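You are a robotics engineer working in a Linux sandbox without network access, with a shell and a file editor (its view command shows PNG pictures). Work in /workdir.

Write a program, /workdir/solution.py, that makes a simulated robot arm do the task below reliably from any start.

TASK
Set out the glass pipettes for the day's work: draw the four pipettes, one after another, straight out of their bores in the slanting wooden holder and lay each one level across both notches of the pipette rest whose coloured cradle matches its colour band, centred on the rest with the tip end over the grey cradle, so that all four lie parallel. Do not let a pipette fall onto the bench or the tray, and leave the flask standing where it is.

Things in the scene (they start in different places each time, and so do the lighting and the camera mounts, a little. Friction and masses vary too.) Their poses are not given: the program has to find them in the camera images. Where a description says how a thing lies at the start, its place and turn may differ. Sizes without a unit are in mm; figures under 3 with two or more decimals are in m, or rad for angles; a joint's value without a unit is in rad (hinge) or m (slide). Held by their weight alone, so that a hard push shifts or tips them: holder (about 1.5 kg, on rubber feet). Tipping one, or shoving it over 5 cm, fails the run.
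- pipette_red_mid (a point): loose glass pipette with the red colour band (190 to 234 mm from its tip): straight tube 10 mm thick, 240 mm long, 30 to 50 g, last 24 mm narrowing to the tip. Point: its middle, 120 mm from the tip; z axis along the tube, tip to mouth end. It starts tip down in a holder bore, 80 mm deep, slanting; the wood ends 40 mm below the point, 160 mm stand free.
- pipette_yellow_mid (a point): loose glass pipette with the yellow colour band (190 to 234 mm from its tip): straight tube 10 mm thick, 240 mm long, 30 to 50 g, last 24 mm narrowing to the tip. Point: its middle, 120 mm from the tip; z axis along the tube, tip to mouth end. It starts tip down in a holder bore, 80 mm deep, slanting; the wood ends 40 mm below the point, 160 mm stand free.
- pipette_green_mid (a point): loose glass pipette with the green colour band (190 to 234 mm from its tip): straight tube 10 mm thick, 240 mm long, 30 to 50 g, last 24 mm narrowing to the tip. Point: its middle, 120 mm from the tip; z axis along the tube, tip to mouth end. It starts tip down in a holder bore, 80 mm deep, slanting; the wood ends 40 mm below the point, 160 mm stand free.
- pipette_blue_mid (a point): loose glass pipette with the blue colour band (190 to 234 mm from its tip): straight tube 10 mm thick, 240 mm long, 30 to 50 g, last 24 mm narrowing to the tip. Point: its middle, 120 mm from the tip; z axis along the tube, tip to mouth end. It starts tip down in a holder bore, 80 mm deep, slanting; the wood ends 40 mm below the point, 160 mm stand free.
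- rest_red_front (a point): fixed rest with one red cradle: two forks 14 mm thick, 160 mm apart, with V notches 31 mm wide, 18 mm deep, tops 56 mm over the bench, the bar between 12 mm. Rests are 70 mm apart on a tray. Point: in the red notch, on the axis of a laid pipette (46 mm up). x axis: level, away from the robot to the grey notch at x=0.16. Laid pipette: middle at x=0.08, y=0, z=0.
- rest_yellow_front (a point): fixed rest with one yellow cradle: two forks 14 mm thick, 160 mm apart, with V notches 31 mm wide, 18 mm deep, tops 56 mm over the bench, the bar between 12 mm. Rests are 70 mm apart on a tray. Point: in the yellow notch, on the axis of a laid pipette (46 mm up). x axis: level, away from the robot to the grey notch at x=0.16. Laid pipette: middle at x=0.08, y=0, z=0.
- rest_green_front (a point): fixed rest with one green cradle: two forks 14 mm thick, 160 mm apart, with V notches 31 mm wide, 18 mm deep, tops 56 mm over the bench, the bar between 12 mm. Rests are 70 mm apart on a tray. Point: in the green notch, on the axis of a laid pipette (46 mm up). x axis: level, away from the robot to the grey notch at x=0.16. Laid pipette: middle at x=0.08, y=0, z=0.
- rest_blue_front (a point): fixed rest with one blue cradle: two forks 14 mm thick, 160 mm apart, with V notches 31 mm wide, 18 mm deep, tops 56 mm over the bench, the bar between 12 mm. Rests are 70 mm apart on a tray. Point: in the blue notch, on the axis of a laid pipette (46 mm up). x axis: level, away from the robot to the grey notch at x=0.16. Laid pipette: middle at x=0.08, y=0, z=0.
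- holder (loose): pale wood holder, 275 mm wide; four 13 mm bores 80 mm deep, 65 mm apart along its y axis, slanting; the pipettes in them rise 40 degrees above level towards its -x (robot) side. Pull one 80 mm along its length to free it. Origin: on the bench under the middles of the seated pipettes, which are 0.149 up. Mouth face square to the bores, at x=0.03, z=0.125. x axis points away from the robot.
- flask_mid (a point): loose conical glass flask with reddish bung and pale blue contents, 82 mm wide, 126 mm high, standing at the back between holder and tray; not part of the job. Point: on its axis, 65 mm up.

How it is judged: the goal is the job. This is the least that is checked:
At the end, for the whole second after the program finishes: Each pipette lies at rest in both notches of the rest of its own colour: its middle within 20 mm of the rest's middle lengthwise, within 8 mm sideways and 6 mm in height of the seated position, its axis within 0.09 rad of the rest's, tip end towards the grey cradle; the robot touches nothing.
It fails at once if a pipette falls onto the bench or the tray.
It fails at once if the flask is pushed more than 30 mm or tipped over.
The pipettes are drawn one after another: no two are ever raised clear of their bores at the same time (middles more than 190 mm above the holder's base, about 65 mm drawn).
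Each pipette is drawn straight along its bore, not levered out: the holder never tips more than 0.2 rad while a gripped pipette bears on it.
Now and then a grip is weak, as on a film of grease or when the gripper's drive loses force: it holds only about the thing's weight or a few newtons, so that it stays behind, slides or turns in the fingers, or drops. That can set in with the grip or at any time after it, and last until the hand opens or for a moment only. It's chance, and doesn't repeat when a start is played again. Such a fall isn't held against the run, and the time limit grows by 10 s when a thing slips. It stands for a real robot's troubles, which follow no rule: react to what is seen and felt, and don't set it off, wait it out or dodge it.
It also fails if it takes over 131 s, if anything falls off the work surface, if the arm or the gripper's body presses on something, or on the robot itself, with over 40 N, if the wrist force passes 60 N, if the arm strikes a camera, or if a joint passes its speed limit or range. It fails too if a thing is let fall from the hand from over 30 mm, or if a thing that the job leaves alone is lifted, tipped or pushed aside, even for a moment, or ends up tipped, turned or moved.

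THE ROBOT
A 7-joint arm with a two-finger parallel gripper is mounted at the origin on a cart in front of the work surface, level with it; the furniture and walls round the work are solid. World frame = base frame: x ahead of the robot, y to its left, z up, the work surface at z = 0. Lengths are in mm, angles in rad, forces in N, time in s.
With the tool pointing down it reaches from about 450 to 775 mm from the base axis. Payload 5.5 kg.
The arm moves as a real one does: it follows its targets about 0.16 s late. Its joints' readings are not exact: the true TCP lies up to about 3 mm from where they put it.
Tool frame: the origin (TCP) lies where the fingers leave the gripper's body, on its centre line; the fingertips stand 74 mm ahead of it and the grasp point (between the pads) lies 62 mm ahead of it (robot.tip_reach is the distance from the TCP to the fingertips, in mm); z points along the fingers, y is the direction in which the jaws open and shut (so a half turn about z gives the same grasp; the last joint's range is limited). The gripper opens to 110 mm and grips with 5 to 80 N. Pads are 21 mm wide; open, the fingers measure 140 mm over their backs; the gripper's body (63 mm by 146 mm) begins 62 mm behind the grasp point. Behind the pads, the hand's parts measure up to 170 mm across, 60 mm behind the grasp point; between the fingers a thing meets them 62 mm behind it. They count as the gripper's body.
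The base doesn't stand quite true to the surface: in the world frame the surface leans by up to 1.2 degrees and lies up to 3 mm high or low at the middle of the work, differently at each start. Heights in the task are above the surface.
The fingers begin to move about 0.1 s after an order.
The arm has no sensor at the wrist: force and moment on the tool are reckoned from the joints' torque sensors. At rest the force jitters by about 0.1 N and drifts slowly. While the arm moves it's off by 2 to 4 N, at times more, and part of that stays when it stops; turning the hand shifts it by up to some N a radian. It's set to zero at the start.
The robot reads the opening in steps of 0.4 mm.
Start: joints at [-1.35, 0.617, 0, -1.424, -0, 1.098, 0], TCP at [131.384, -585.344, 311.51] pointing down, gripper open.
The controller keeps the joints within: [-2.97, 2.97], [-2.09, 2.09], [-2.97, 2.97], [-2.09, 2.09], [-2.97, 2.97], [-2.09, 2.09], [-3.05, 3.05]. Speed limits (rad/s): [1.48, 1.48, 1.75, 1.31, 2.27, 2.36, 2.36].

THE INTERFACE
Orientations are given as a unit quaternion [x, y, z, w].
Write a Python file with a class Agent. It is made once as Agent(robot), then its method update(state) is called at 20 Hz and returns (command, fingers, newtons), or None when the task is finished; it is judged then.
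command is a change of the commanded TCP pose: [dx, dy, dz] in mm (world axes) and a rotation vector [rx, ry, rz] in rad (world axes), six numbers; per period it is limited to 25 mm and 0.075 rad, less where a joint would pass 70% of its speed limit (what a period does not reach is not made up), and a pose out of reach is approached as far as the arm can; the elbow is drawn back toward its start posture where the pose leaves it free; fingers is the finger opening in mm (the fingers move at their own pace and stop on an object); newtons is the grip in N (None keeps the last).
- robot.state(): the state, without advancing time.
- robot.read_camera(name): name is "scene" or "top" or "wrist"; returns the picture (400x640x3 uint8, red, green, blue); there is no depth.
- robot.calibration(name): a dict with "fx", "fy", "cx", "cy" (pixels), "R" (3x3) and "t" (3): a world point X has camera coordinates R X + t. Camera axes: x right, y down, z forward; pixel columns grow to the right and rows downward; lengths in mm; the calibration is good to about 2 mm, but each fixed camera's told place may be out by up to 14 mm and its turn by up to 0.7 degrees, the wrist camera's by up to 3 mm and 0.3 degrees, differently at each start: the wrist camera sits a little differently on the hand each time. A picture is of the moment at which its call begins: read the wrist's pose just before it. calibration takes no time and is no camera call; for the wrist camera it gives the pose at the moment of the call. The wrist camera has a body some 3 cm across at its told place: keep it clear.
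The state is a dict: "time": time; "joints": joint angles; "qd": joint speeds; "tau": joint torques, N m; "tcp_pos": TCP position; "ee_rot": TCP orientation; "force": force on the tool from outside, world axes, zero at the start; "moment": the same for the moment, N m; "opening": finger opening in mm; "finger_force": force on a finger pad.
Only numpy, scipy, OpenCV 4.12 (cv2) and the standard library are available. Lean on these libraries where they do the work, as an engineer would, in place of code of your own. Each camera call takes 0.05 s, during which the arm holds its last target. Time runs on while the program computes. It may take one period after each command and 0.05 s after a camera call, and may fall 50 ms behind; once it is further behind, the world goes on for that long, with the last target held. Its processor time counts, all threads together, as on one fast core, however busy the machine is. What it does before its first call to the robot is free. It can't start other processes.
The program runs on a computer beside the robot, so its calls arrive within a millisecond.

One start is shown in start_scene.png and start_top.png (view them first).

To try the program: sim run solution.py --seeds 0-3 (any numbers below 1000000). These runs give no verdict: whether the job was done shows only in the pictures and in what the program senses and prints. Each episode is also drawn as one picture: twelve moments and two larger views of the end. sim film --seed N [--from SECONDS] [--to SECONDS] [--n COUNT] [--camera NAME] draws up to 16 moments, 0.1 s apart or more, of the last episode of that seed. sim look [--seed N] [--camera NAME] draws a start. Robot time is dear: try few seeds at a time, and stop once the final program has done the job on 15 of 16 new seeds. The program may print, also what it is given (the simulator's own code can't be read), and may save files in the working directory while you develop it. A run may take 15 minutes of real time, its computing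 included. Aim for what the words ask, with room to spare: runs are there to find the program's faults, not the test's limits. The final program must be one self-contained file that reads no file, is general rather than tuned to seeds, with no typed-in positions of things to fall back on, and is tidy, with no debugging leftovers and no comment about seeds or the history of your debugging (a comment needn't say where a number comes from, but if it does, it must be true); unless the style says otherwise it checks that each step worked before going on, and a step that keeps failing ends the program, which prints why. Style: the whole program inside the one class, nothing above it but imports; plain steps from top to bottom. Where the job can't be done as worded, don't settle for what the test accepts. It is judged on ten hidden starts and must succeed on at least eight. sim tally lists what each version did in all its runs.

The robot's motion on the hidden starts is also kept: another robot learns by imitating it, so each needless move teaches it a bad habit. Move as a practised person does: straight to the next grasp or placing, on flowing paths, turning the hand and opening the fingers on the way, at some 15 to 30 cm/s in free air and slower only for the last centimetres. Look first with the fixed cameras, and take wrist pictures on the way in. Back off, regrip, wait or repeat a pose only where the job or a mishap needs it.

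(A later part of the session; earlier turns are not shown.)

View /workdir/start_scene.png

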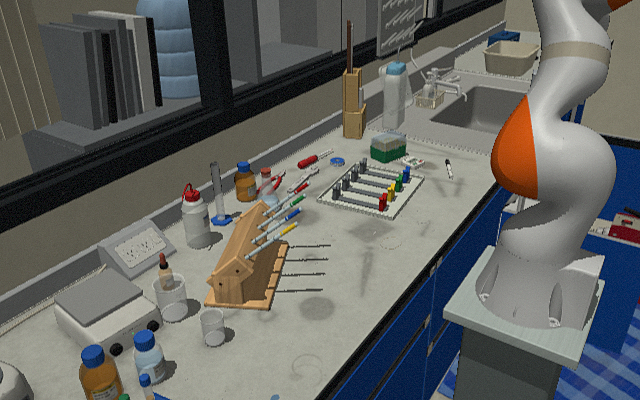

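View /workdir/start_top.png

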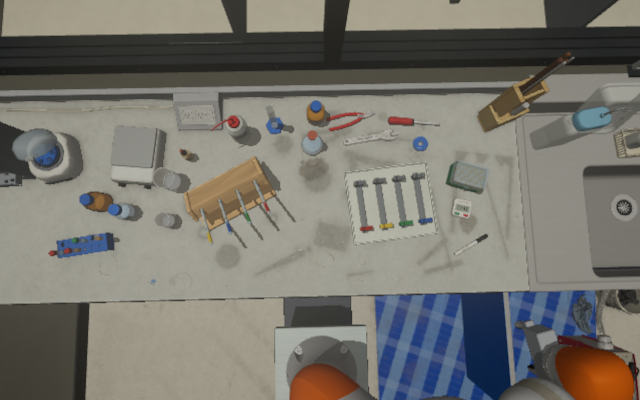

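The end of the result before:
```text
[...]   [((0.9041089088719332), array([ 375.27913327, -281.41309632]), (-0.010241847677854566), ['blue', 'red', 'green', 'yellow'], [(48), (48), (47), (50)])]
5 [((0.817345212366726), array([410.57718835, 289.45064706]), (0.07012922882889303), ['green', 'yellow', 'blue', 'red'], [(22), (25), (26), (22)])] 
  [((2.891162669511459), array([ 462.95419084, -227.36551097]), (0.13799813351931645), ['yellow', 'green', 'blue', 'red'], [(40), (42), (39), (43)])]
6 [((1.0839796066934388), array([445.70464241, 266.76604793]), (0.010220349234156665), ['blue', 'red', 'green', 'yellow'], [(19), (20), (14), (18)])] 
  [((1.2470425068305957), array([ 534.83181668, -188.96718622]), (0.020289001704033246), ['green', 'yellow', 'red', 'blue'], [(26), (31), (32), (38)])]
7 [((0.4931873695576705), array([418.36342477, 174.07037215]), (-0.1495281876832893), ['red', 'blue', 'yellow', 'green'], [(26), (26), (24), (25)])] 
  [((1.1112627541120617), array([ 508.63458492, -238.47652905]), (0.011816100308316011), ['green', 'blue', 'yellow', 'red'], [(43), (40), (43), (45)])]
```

```bash
cd /workdir; cat > ex1.py <<'E'
import numpy as np, cv2, pickle, itertools
from scipy.spatial.transform import Rotation as Rot
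E
sed -n '2,/^if __name__/p' vis.py | head -n -1 >> ex1.py; cat >> ex1.py <<'E'
def ori(yaw,tilt):
    return Rot.from_euler('ZY',[yaw,np.pi+tilt])
class Agent:
    def __init__(s,r):
        s.r=r;s.g=s.run();s.pics=[];s.log=[];s.open=110;s.N=25
    def update(s,st):
        s.st=st
        try: c=next(s.g)
        except StopIteration:
            pickle.dump((s.pics,s.log),open('d/ex1.pkl','wb'));return None
        s.log.append((st,s.p.copy(),s.R.as_quat()))
        return c,s.open,s.N
    def snap(s,tag,n='wrist'):
        st=s.r.state();cal=s.r.calibration(n);im=s.r.read_camera(n);s.pics.append((tag,n,st,cal,im));return im,cal
    def to(s,g,R,T,every=0,tag=''):
        g0=s.p+s.R.apply([0,0,62]);R0=s.R;rv=(R*R0.inv()).as_rotvec();n=int(T*20)
        for i in range(1,n+1):
            u=i/n;u=u*u*(3-2*u);Rn=Rot.from_rotvec(rv*u)*R0;p=g0+(g-g0)*u-Rn.apply([0,0,62])
            c=np.r_[p-s.p,(Rn*s.R.inv()).as_rotvec()];s.p=p;s.R=Rn
            if every and i%every==0:s.snap(tag)
            yield c
    def wait(s,T):
        for i in range(int(T*20)): yield np.zeros(6)
    def run(s):
        s.p=s.st['tcp_pos'].copy();s.R=Rot.from_quat(s.st['ee_rot'])
        top=s.snap('top','top')
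        _,hb,hy,hc,_=rows(*top,208,65,False)[0];_,tb,ty,tc,_=rows(*top,42,70,True)[0]
        hx=np.array([np.cos(hy),np.sin(hy),0]);hl=np.array([-hx[1],hx[0],0]);tx=np.array([np.cos(ty),np.sin(ty),0]);tl=np.array([-tx[1],tx[0],0])
        tb=np.r_[tb,46];hb=np.r_[hb,208]
        s.open=40
        yield from s.to(tb+80*tx+[0,0,190],ori(ty,0),2.5,10,'a')
        yield from s.wait(.5);s.snap('tray')
        yield from s.to(hb+30*hx+[0,0,110]-60*hl,ori(hy,.1),2.5,10,'b')
        yield from s.wait(.5);im,cal=s.snap('holder')
        Ps=[]
        for c in hc:
            n,lab,st,ce=cv2.connectedComponentsWithStats(masks(im)[c]);P=onplane(cal,ce[1:],208)
            e=hb+(hc.index(c)-1.5)*65*hl;d=np.linalg.norm(P-e,axis=1)+1e3*(st[1:,4]<60);Ps.append(P[d.argmin()]);print(c,e,Ps[-1],st[1+d.argmin()])
        a=-hx*np.cos(.698)+[0,0,np.sin(.698)]
        g=Ps[0]-92*a;R=ori(hy,.35)
        yield from s.to(g-R.apply([0,0,60]),R,1.5,10,'c')
        yield from s.wait(.5);s.snap('pre')
        yield from s.to(g,R,1,10,'d')
        yield from s.wait(.5);s.snap('at');s.snap('at','scene')
        s.open=0
        yield from s.wait(1.2);s.snap('grip')
        yield from s.to(g+100*a,R,1.2,8,'e')
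        yield from s.wait(.5);s.snap('out');s.snap('out','scene');s.snap('out','top')
        q=tb+80*tx+(tc.index(hc[0])-1.5)*70*tl;R=ori(ty,.35-.698)
        yield from s.to(q+[0,0,120],R,2.5,10,'f')
        yield from s.to(q+[0,0,30],R,1,10,'g')
        yield from s.wait(.5);s.snap('above');s.snap('above','scene');s.snap('above','top')
        yield from s.to(q+[0,0,3],R,1)
        yield from s.wait(.5);s.snap('down')
        s.open=40
        yield from s.wait(1);s.snap('open')
        yield from s.to(q+[0,0,150],R,1,5,'h')
        yield from s.wait(.5);s.snap('end');s.snap('end','top');s.snap('end','scene')
E
sim run ex1.py --seeds 0; cat > sheet.py <<'E'
import pickle,cv2,numpy as np,sys
pics,log=pickle.load(open(sys.argv[1],'rb'))[:2]
sel=[i for i,p in enumerate(pics) if len(sys.argv)<3 or p[0] in sys.argv[2:] or str(i) in sys.argv[2:]]
L=[cv2.putText(pics[i][4][...,::-1].copy(),f"{i} {pics[i][0]} {pics[i][2]['time']:.2f}",(5,390),0,.7,(0,255,255),2) for i in sel]
while len(L)%3:L.append(L[0]*0)
cv2.imwrite('d/sheet.png',np.vstack([np.hstack(L[i:i+3]) for i in range(0,len(L),3)]))
E
python3 sheet.py d/ex1.pkl tray holder pre at grip out above down open end
```

View /workdir/d/sheet.png

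```text
seed 0: ran (24.05 s)
  peaks (forces smoothed over 0.04 s; joint_speed as a share of its limit): {'wrist_N': 23.39, 'joint_speed': 0.32}
  printed:
    blue [400.06446076  58.80073761 208.        ] [387.23799074  53.7798401  208.        ] [359 213  13  32 337]
    green [424.97388871 118.83839579 208.        ] [408.61972363 117.05817049 208.        ] [288 214  10  39 379]
    red [449.88331666 178.87605396 208.        ] [433.70132894 179.86622516 208.        ] [214 215  13  39 415]
    yellow [474.79274461 238.91371214 208.        ] [459.03747699 242.85560574 208.        ] [139 215  18  40 479]
seed 0 drawn, picture: /workdir/pics/film_9_0.png
1 run
```

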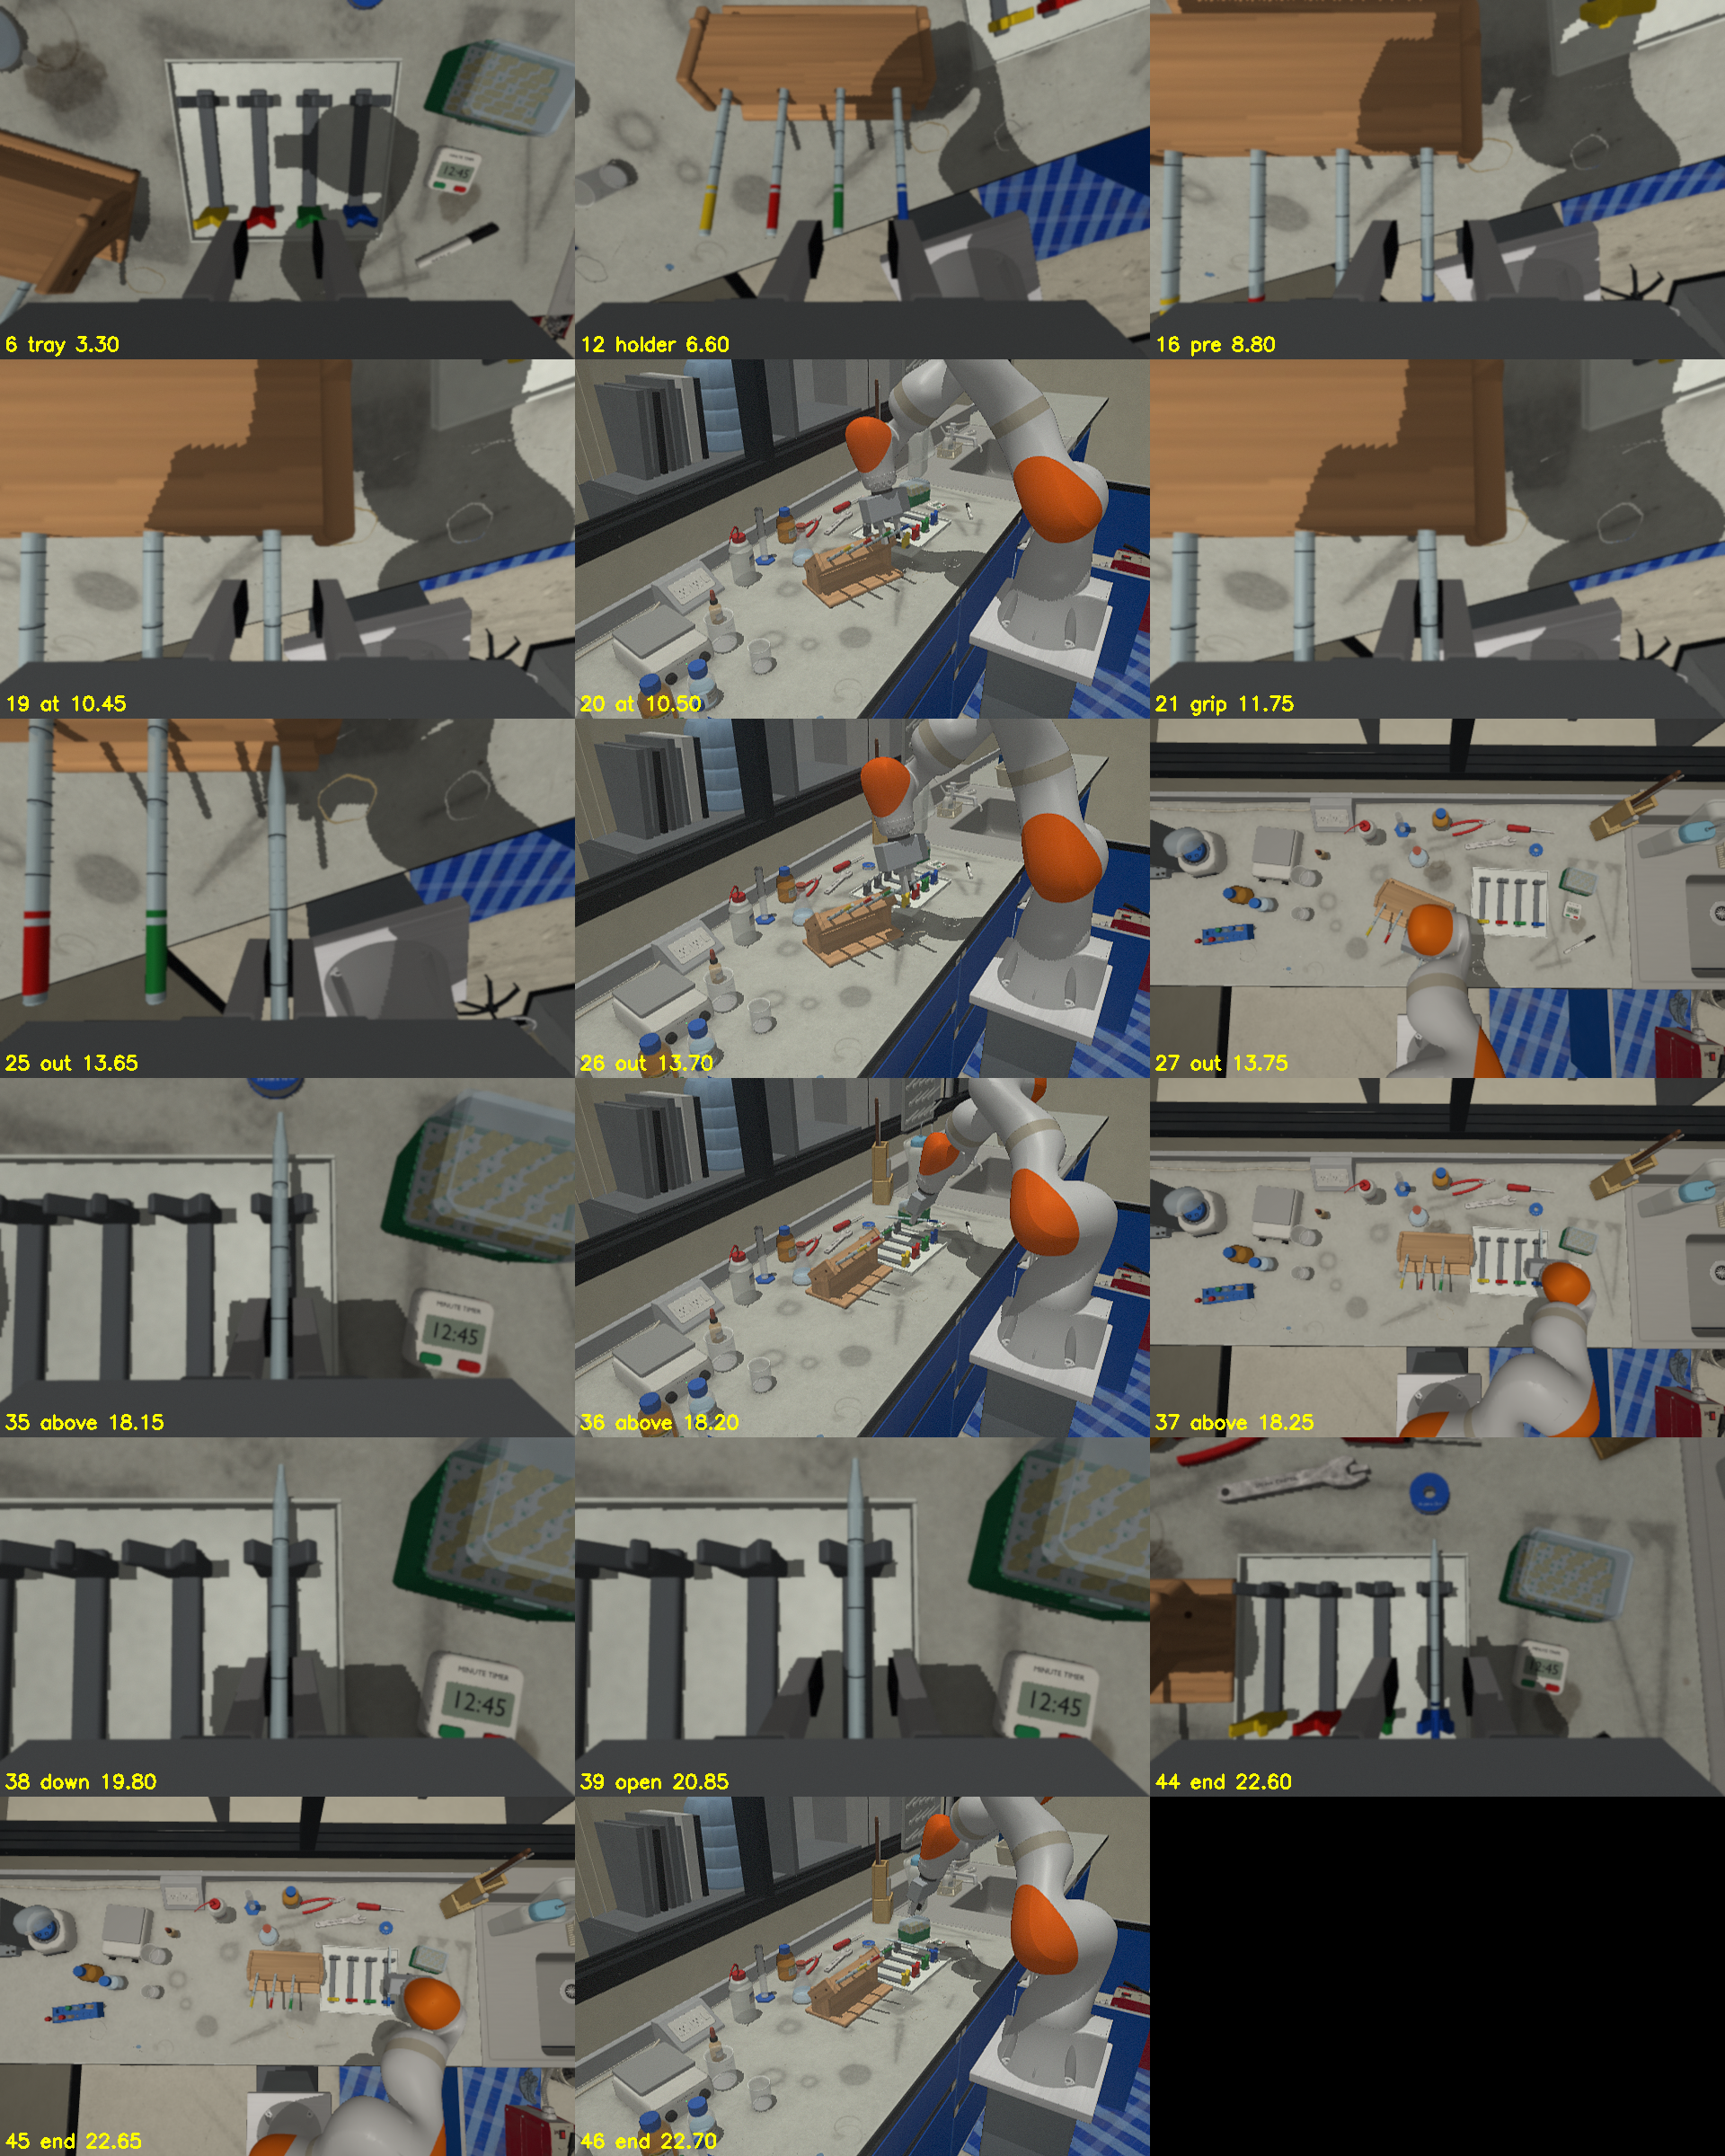

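```bash
cd /workdir; python3 sheet.py d/ex1.pkl a b c f; python3 - <<'E'
import pickle,numpy as np,cv2
np.set_printoptions(precision=1,suppress=True,linewidth=200)
pics,log=pickle.load(open('d/ex1.pkl','rb'))
for st,p,q in log[120::3]: print('%.2f'%st['time'],st['tcp_pos'],p-st['tcp_pos'],st['force'],st['moment'].round(2)*10,round(st['opening'],1),round(st['finger_force'],1))
cv2.imwrite('d/z.png',np.vstack([np.hstack([cv2.resize(pics[i][4][y:y+300,x:x+300,::-1],None,fx=3,fy=3,interpolation=cv2.INTER_CUBIC) for i,x,y in r]) for r in [[(12,110,0),(6,170,20)],[(25,160,40),(35,160,20)]]]))
E
```

View /workdir/d/sheet.png

View /workdir/d/z.png

```text
6.60 [447.9  79.6 379.7] [ 0.1 -0.2 -0.4] [-7.4 -2.4 -0.8] [-4.2 10.8 -1.5] 40.1 0.0
6.80 [448.   79.4 379.4] [ 2.  -3.2 -5.2] [-8.6 -1.7 -0.3] [-3.5 12.5 -1.8] 40.1 0.0
6.95 [449.4  77.2 375.7] [  4.4  -7.1 -11.9] [-9.7 -1.2  1.9] [-3.5 15.2 -2.2] 40.1 0.0
7.10 [452.6  72.1 367.3] [  6.5 -10.4 -17.3] [-10.  -0.   2.] [-1.8 15.4 -2.8] 40.1 0.0
7.30 [457.9  63.8 353.4] [  7.3 -11.8 -19.8] [-8.5 -2.8  1.3] [-6.3 12.1 -0.6] 40.1 0.0
7.45 [463.3  55.3 339.1] [  8.4 -13.6 -22.9] [-7.8 -3.   0.4] [-6.2 10.3 -0.2] 40.1 0.0
7.60 [469.6  45.3 322.4] [  8.4 -13.6 -23.1] [-7.3 -1.1  1.4] [-3.2  9.6 -1.1] 40.1 0.0
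7.80 [476.9  33.4 302.3] [  6.6 -10.6 -18.1] [-8.5 -0.7  2.5] [-3.6 11.8 -1.1] 40.1 0.0
7.95 [481.8  25.7 289.2] [  6.   -9.9 -17. ] [-9.4 -1.7  2.5] [-4.9 13.1 -0.6] 40.1 0.0
8.10 [486.3  18.4 276.6] [  4.1  -6.8 -11.6] [-7.4 -0.6  2.4] [-3.4  9.9 -0.9] 40.1 0.0
8.30 [490.   12.3 266.1] [ 1.  -1.5 -2.6] [-9.1 -2.3  3.3] [-5.9 13.6 -0.2] 40.1 0.0
8.45 [490.8  11.  263.9] [ 0.2 -0.3 -0.4] [-9.4 -1.9  4.2] [-5.9 13.6 -0. ] 40.1 0.0
8.60 [490.9  10.8 263.5] [ 0.  -0.1 -0.1] [-9.  -2.   3.9] [-5.8 12.7  0.2] 40.1 0.0
8.75 [491.   10.7 263.5] [ 0. -0. -0.] [-9.2 -2.   3.8] [-5.6 12.9  0. ] 40.1 0.0
8.95 [491.   10.8 263.4] [-1.1  0.5 -3.4] [-9.4 -2.1  4.2] [-6.1 13.2  0.2] 40.1 0.0
9.10 [490.2  11.1 261.1] [-3.3  1.4 -9.8] [-9.3 -2.8  3.6] [-6.9 12.7  0.7] 40.1 0.0
9.25 [487.9  12.1 254.1] [ -5.    2.  -14.6] [-8.4 -2.6  4.7] [-6.6 12.   0.7] 40.1 0.0
9.45 [483.6  13.8 241.4] [ -4.9   2.  -14.5] [-8.6 -2.4  3.1] [-6.  11.3  0.5] 40.1 0.0
9.60 [480.1  15.3 231. ] [ -5.1   2.1 -15.1] [-8.7 -3.2  3.6] [-7.3 12.   1. ] 40.1 0.0
9.75 [476.3  16.8 219.8] [ -3.8   1.6 -11.1] [-8.2 -3.7  2.6] [-8.  10.1  1.5] 40.1 0.0
9.95 [472.9  18.3 209.8] [-0.9  0.4 -2.7] [-8.3 -3.3  4.3] [-8.2 11.9  1.7] 40.1 0.0
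10.10 [472.1  18.6 207.6] [-0.1  0.1 -0.5] [-8.7 -2.6  4.4] [-6.6 12.5  0.7] 40.1 0.0
10.25 [472.   18.6 207.2] [-0.   0.  -0.1] [-8.3 -2.6  4.2] [-6.6 11.5  0.9] 40.1 0.0
10.40 [472.   18.6 207.1] [-0.  0. -0.] [-8.2 -2.6  4.2] [-6.8 11.6  0.8] 40.1 0.0
10.65 [472.   18.6 207.1] [ 0. -0.  0.] [-8.1 -2.5  4.3] [-6.6 11.6  0.7] 40.1 0.0
10.80 [472.1  18.8 207.1] [-0.1 -0.2 -0. ] [-6.2  2.   4.2] [ 2.6  8.  -0.4] 9.7 24.8
10.95 [472.1  18.9 207.1] [-0.1 -0.3 -0. ] [-6.5  2.   4.4] [ 2.4  8.1 -0.7] 9.3 24.8
11.10 [472.1  18.9 207.1] [-0.1 -0.3 -0. ] [-6.4  1.8  4.3] [ 2.4  8.2 -0.7] 9.3 24.8
11.25 [472.1  18.9 207.1] [-0.1 -0.3 -0. ] [-6.5  1.9  4.2] [ 2.3  8.2 -0.7] 9.3 24.8
11.40 [472.1  18.9 207.1] [-0.1 -0.3 -0. ] [-6.6  1.9  4.5] [ 2.3  8.1 -0.7] 9.3 24.8
11.55 [472.1  18.9 207.1] [-0.1 -0.3 -0. ] [-6.3  2.2  4.3] [ 2.4  8.2 -0.6] 9.3 24.8
11.70 [472.1  18.9 207.1] [-0.1 -0.3 -0. ] [-6.5  1.9  4. ] [ 2.4  8.4 -0.6] 9.3 24.8
11.90 [472.   18.9 207.2] [-3.1  1.   2.7] [-5.3  1.7  3.4] [ 2.   6.1 -0.6] 9.3 24.8
12.05 [469.9  19.7 209. ] [-9.   3.5  8.1] [-5.4  0.6  0.6] [ 0.3  4.1 -0.2] 9.3 24.8
12.25 [461.2  23.3 217.1] [-11.6   4.6  10.4] [-7.5  1.2  1.6] [ 0.3  7.6 -0.8] 9.3 24.8
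12.40 [453.   26.6 224.5] [-16.4   6.7  14.8] [-7.8 -1.1  0.1] [-3.2  7.7  0.4] 9.3 24.8
12.55 [441.1  31.6 235.3] [-17.5   7.1  15.7] [-6.5 -1.3  1.5] [-3.9  6.7  0.4] 9.3 24.8
12.75 [425.9  37.8 249.1] [-13.7   5.6  12.3] [-7.6 -1.4  1.8] [-4.4  8.7 -0.4] 9.3 24.8
12.90 [416.   41.9 258. ] [-11.8   4.8  10.6] [-8.  -2.9  1.3] [-7.2  8.6  1.4] 9.3 24.8
13.05 [407.3  45.5 266. ] [-6.1  2.5  5.4] [-7.1 -2.5  1.8] [-6.2  7.2  1. ] 9.3 24.8
13.25 [402.   47.7 270.7] [-0.8  0.3  0.7] [-8.4 -2.8  1.1] [-6.7  9.   1. ] 9.3 24.8
13.40 [401.3  47.9 271.3] [-0.1  0.1  0.1] [-9.2 -3.2  1.2] [-7.3 10.5  1.1] 9.3 24.8
13.55 [401.2  48.  271.4] [-0.  0.  0.] [-9.3 -2.8  1.2] [-6.7 11.   0.6] 9.3 24.8
13.85 [401.2  48.  271.4] [ 0.8 -1.9 -0.1] [-9.2 -2.9  1.2] [-6.9 10.7  0.9] 9.3 24.8
14.00 [401.7  46.6 271.3] [  3.9 -10.3  -0.8] [-9.3 -0.8  1.8] [-4.4 11.2 -0.5] 9.3 24.8
14.15 [404.6  39.4 270.7] [  7.6 -20.   -1.6] [-9.5  0.3  1.5] [-2.9 11.2 -1.1] 9.3 24.8
14.35 [412.1  19.8 269.1] [  8.9 -23.6  -1.9] [-8. -2.  1.] [-4.   9.9 -0.9] 9.3 24.8
14.50 [418.3   3.3 267.7] [ 13.3 -35.4  -3. ] [-13.    5.9   5.8] [10.2 20.2  0.6] 9.7 25.6
14.65 [428.2 -22.  265.4] [ 15.5 -42.3  -3.8] [-10.4   5.8   1.4] [12.7 13.5  1.8] 10.4 27.0
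14.80 [439.8 -52.5 262.6] [ 17.  -47.   -4.4] [-10.7   3.9   2.5] [ 9.3 15.9  2.7] 10.4 27.1
15.00 [453.7 -90.2 258.9] [ 16.8 -46.5  -4.6] [-14.4   6.1   1.9] [12.5 22.7  2.1] 10.4 26.6
15.15 [ 465.9 -123.2  255.3] [ 18.7 -51.5  -5.2] [-19.5   7.1   3.3] [18.5 33.3  8. ] 15.1 37.5
15.30 [ 479.7 -159.8  251.2] [ 18.7 -52.7  -5.5] [-20.7  18.6   2.4] [47.3 39.4 25. ] 22.8 77.6
15.50 [ 495.7 -204.4  246. ] [ 15.9 -44.5  -4.7] [-18.4  11.    0.8] [25.1 32.3 12.5] 28.6 41.0
15.65 [ 507.8 -236.6  242.7] [ 16.2 -46.2  -5.7] [-9.3 -2.6 -2.9] [-3.1 18.6 -4. ] 9.3 25.0
15.80 [ 520.1 -270.4  238.4] [ 14.9 -42.7  -5.5] [-10.5  -2.8  -3.3] [-3.3 21.1 -5.1] 9.3 25.0
16.00 [ 534.3 -310.3  233.2] [ 10.1 -28.4  -3.7] [-10.3  -5.4  -2.6] [-5.6 22.1 -6.2] 9.3 25.0
16.15 [ 541.8 -330.7  230.5] [  9.8 -27.6  -3.7] [-10.1  -3.6  -4.4] [-3.8 22.6 -5.8] 9.3 25.0
16.30 [ 549.1 -351.1  227.6] [  7.  -19.8  -2.7] [-10.2  -4.6  -4.1] [-5.  23.5 -6.6] 9.3 25.0
16.45 [ 554.3 -366.   225.5] [ 3.4 -9.4 -1.2] [-8.1 -4.1 -4.4] [-4.  20.2 -5.4] 9.3 25.0
16.65 [ 557.2 -374.2  224.3] [ 0.5 -1.2 -5.5] [-10.   -2.6  -4.1] [-1.7 23.5 -5.9] 9.3 25.0
16.80 [ 557.7 -375.3  220.6] [  0.   -0.1 -15.7] [-9.5 -3.8 -3.9] [-3.8 23.  -6.2] 9.3 25.0
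16.95 [ 557.8 -375.4  209.4] [ -0.1   0.  -23.4] [-9.8 -6.1 -3.6] [-7.8 23.1 -7.3] 9.3 25.0
17.15 [ 557.7 -375.4  189. ] [ -0.    0.  -23.1] [-10.4  -4.4  -2.3] [-5.6 23.  -6.8] 9.3 25.0
17.30 [ 557.8 -375.5  172.4] [ -0.1   0.1 -24.1] [-9.3 -4.3 -3.2] [-5.3 21.7 -6.2] 9.3 25.0
17.45 [ 557.8 -375.4  154.6] [ -0.    0.  -17.8] [-11.2  -6.8  -4.1] [-9.6 25.2 -8.6] 9.3 25.0
17.65 [ 557.7 -375.4  138.4] [ 0.1 -0.1 -4.1] [-10.7  -5.4  -6.5] [-6.1 25.4 -7.5] 9.3 25.0
17.80 [ 557.7 -375.4  135. ] [ 0.1 -0.  -0.7] [-11.1  -2.9  -3.6] [-3.5 25.  -6.9] 9.3 25.0
17.95 [ 557.7 -375.4  134.4] [ 0.  -0.  -0.1] [-10.6  -3.1  -3.6] [-3.4 24.2 -6.5] 9.3 25.0
18.10 [ 557.7 -375.4  134.3] [ 0. -0.  0.] [-10.2  -3.2  -3.4] [-3.4 23.6 -6.5] 9.3 25.0
18.40 [ 557.7 -375.4  134.2] [ 0.  -0.  -1.6] [-10.1  -3.4  -3.4] [-3.8 23.8 -6.5] 9.3 25.0
18.55 [ 557.7 -375.4  133.1] [ 0.   0.  -4.7] [-9.9 -3.4 -2.2] [-4.4 22.7 -6.4] 9.3 25.0
18.70 [ 557.7 -375.4  129.8] [-0.  0. -7.] [-10.1  -4.   -3.4] [-4.8 23.7 -6.6] 9.3 25.0
18.85 [ 557.7 -375.4  124.7] [ 0.  -0.  -7.9] [-9.5 -4.9 -3.3] [-6.2 22.5 -6.7] 9.3 25.0
19.00 [ 557.7 -375.4  118.9] [ 0.  -0.  -7.4] [-9.2 -5.9 -3.4] [-7.6 21.7 -6.9] 9.3 25.0
19.15 [ 557.7 -375.4  113.4] [ 0.  -0.  -5.3] [-8.3 -4.5 -3.4] [-5.9 20.7 -6.1] 9.3 25.0
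19.30 [ 557.8 -375.5  109.4] [-0.   0.1 -2.2] [-10.7  -4.3  -0.8] [-5.7 19.8 -7.5] 9.3 25.0
19.45 [ 557.8 -375.6  107.8] [-0.1  0.1 -0.5] [-11.2  -4.8  -0.1] [-6.5 19.6 -7.6] 9.3 25.0
19.60 [ 557.8 -375.6  107.5] [-0.1  0.1 -0.2] [-10.4  -4.3   0.1] [-5.8 18.8 -7.1] 9.3 25.0
19.75 [ 557.8 -375.6  107.4] [-0.1  0.1 -0.2] [-10.6  -4.4   0.2] [-5.7 19.  -6.9] 9.3 25.0
19.95 [ 557.8 -375.6  107.4] [-0.1  0.2 -0.2] [-10.7  -4.4   0.4] [-6.  18.9 -7.2] 9.3 25.0
20.10 [ 557.7 -375.4  107.3] [ 0. -0. -0.] [-9.4 -3.4 -2.5] [-4.1 21.3 -6. ] 37.1 0.0
20.25 [ 557.7 -375.4  107.3] [0. 0. 0.] [-9.2 -3.3 -2.6] [-4.  21.5 -5.9] 39.8 0.0
20.40 [ 557.7 -375.4  107.3] [ 0. -0.  0.] [-9.4 -3.5 -2.7] [-4.1 21.3 -6. ] 40.1 0.0
20.55 [ 557.7 -375.4  107.3] [ 0. -0. -0.] [-9.2 -3.5 -2.8] [-4.1 21.3 -5.9] 40.1 0.0
20.70 [ 557.7 -375.4  107.3] [ 0. -0.  0.] [-9.1 -3.3 -2.8] [-4.1 21.3 -5.8] 40.1 0.0
20.85 [ 557.7 -375.4  107.3] [-0.  -0.   1.1] [-9.2 -3.5 -2.6] [-4.1 21.3 -5.8] 40.1 0.0
21.05 [ 557.7 -375.3  108.2] [ 0.  -0.1 14.4] [-9.6 -3.9 -4.2] [-4.6 22.5 -6.4] 40.1 0.0
21.25 [ 557.7 -375.4  120.6] [ 0.  -0.  28.1] [-9.5 -4.3 -4.7] [-5.4 22.5 -6.7] 40.1 0.0
21.40 [ 557.7 -375.4  140.4] [ 0.   0.  40.4] [-8.3 -3.9 -5.3] [-4.3 21.  -5.8] 40.1 0.0
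21.60 [ 557.8 -375.5  172.9] [-0.1  0.1 40. ] [-8.9 -4.8 -6.1] [-5.3 22.4 -6.4] 40.1 0.0
21.80 [ 558.  -375.6  210.6] [-0.3  0.2 28.4] [-8.6 -4.  -1.4] [-4.1 20.9 -5.9] 40.1 0.0
21.95 [ 557.9 -375.5  231.1] [-0.1  0.1 22.1] [-10.3  -3.8  -4.9] [-3.2 24.  -6.4] 40.1 0.0
22.15 [ 557.9 -375.5  250.4] [-0.1  0.1  3.9] [-9.4 -4.2 -4. ] [-4.6 22.  -6.3] 40.1 0.0
22.30 [ 557.8 -375.4  253.7] [-0.1  0.   0.6] [-9.7 -3.8 -4.6] [-3.9 22.8 -6.3] 40.1 0.0
22.45 [ 557.7 -375.4  254.2] [-0.   0.   0.1] [-9.4 -3.5 -4.6] [-3.1 22.6 -6.1] 40.1 0.0
```

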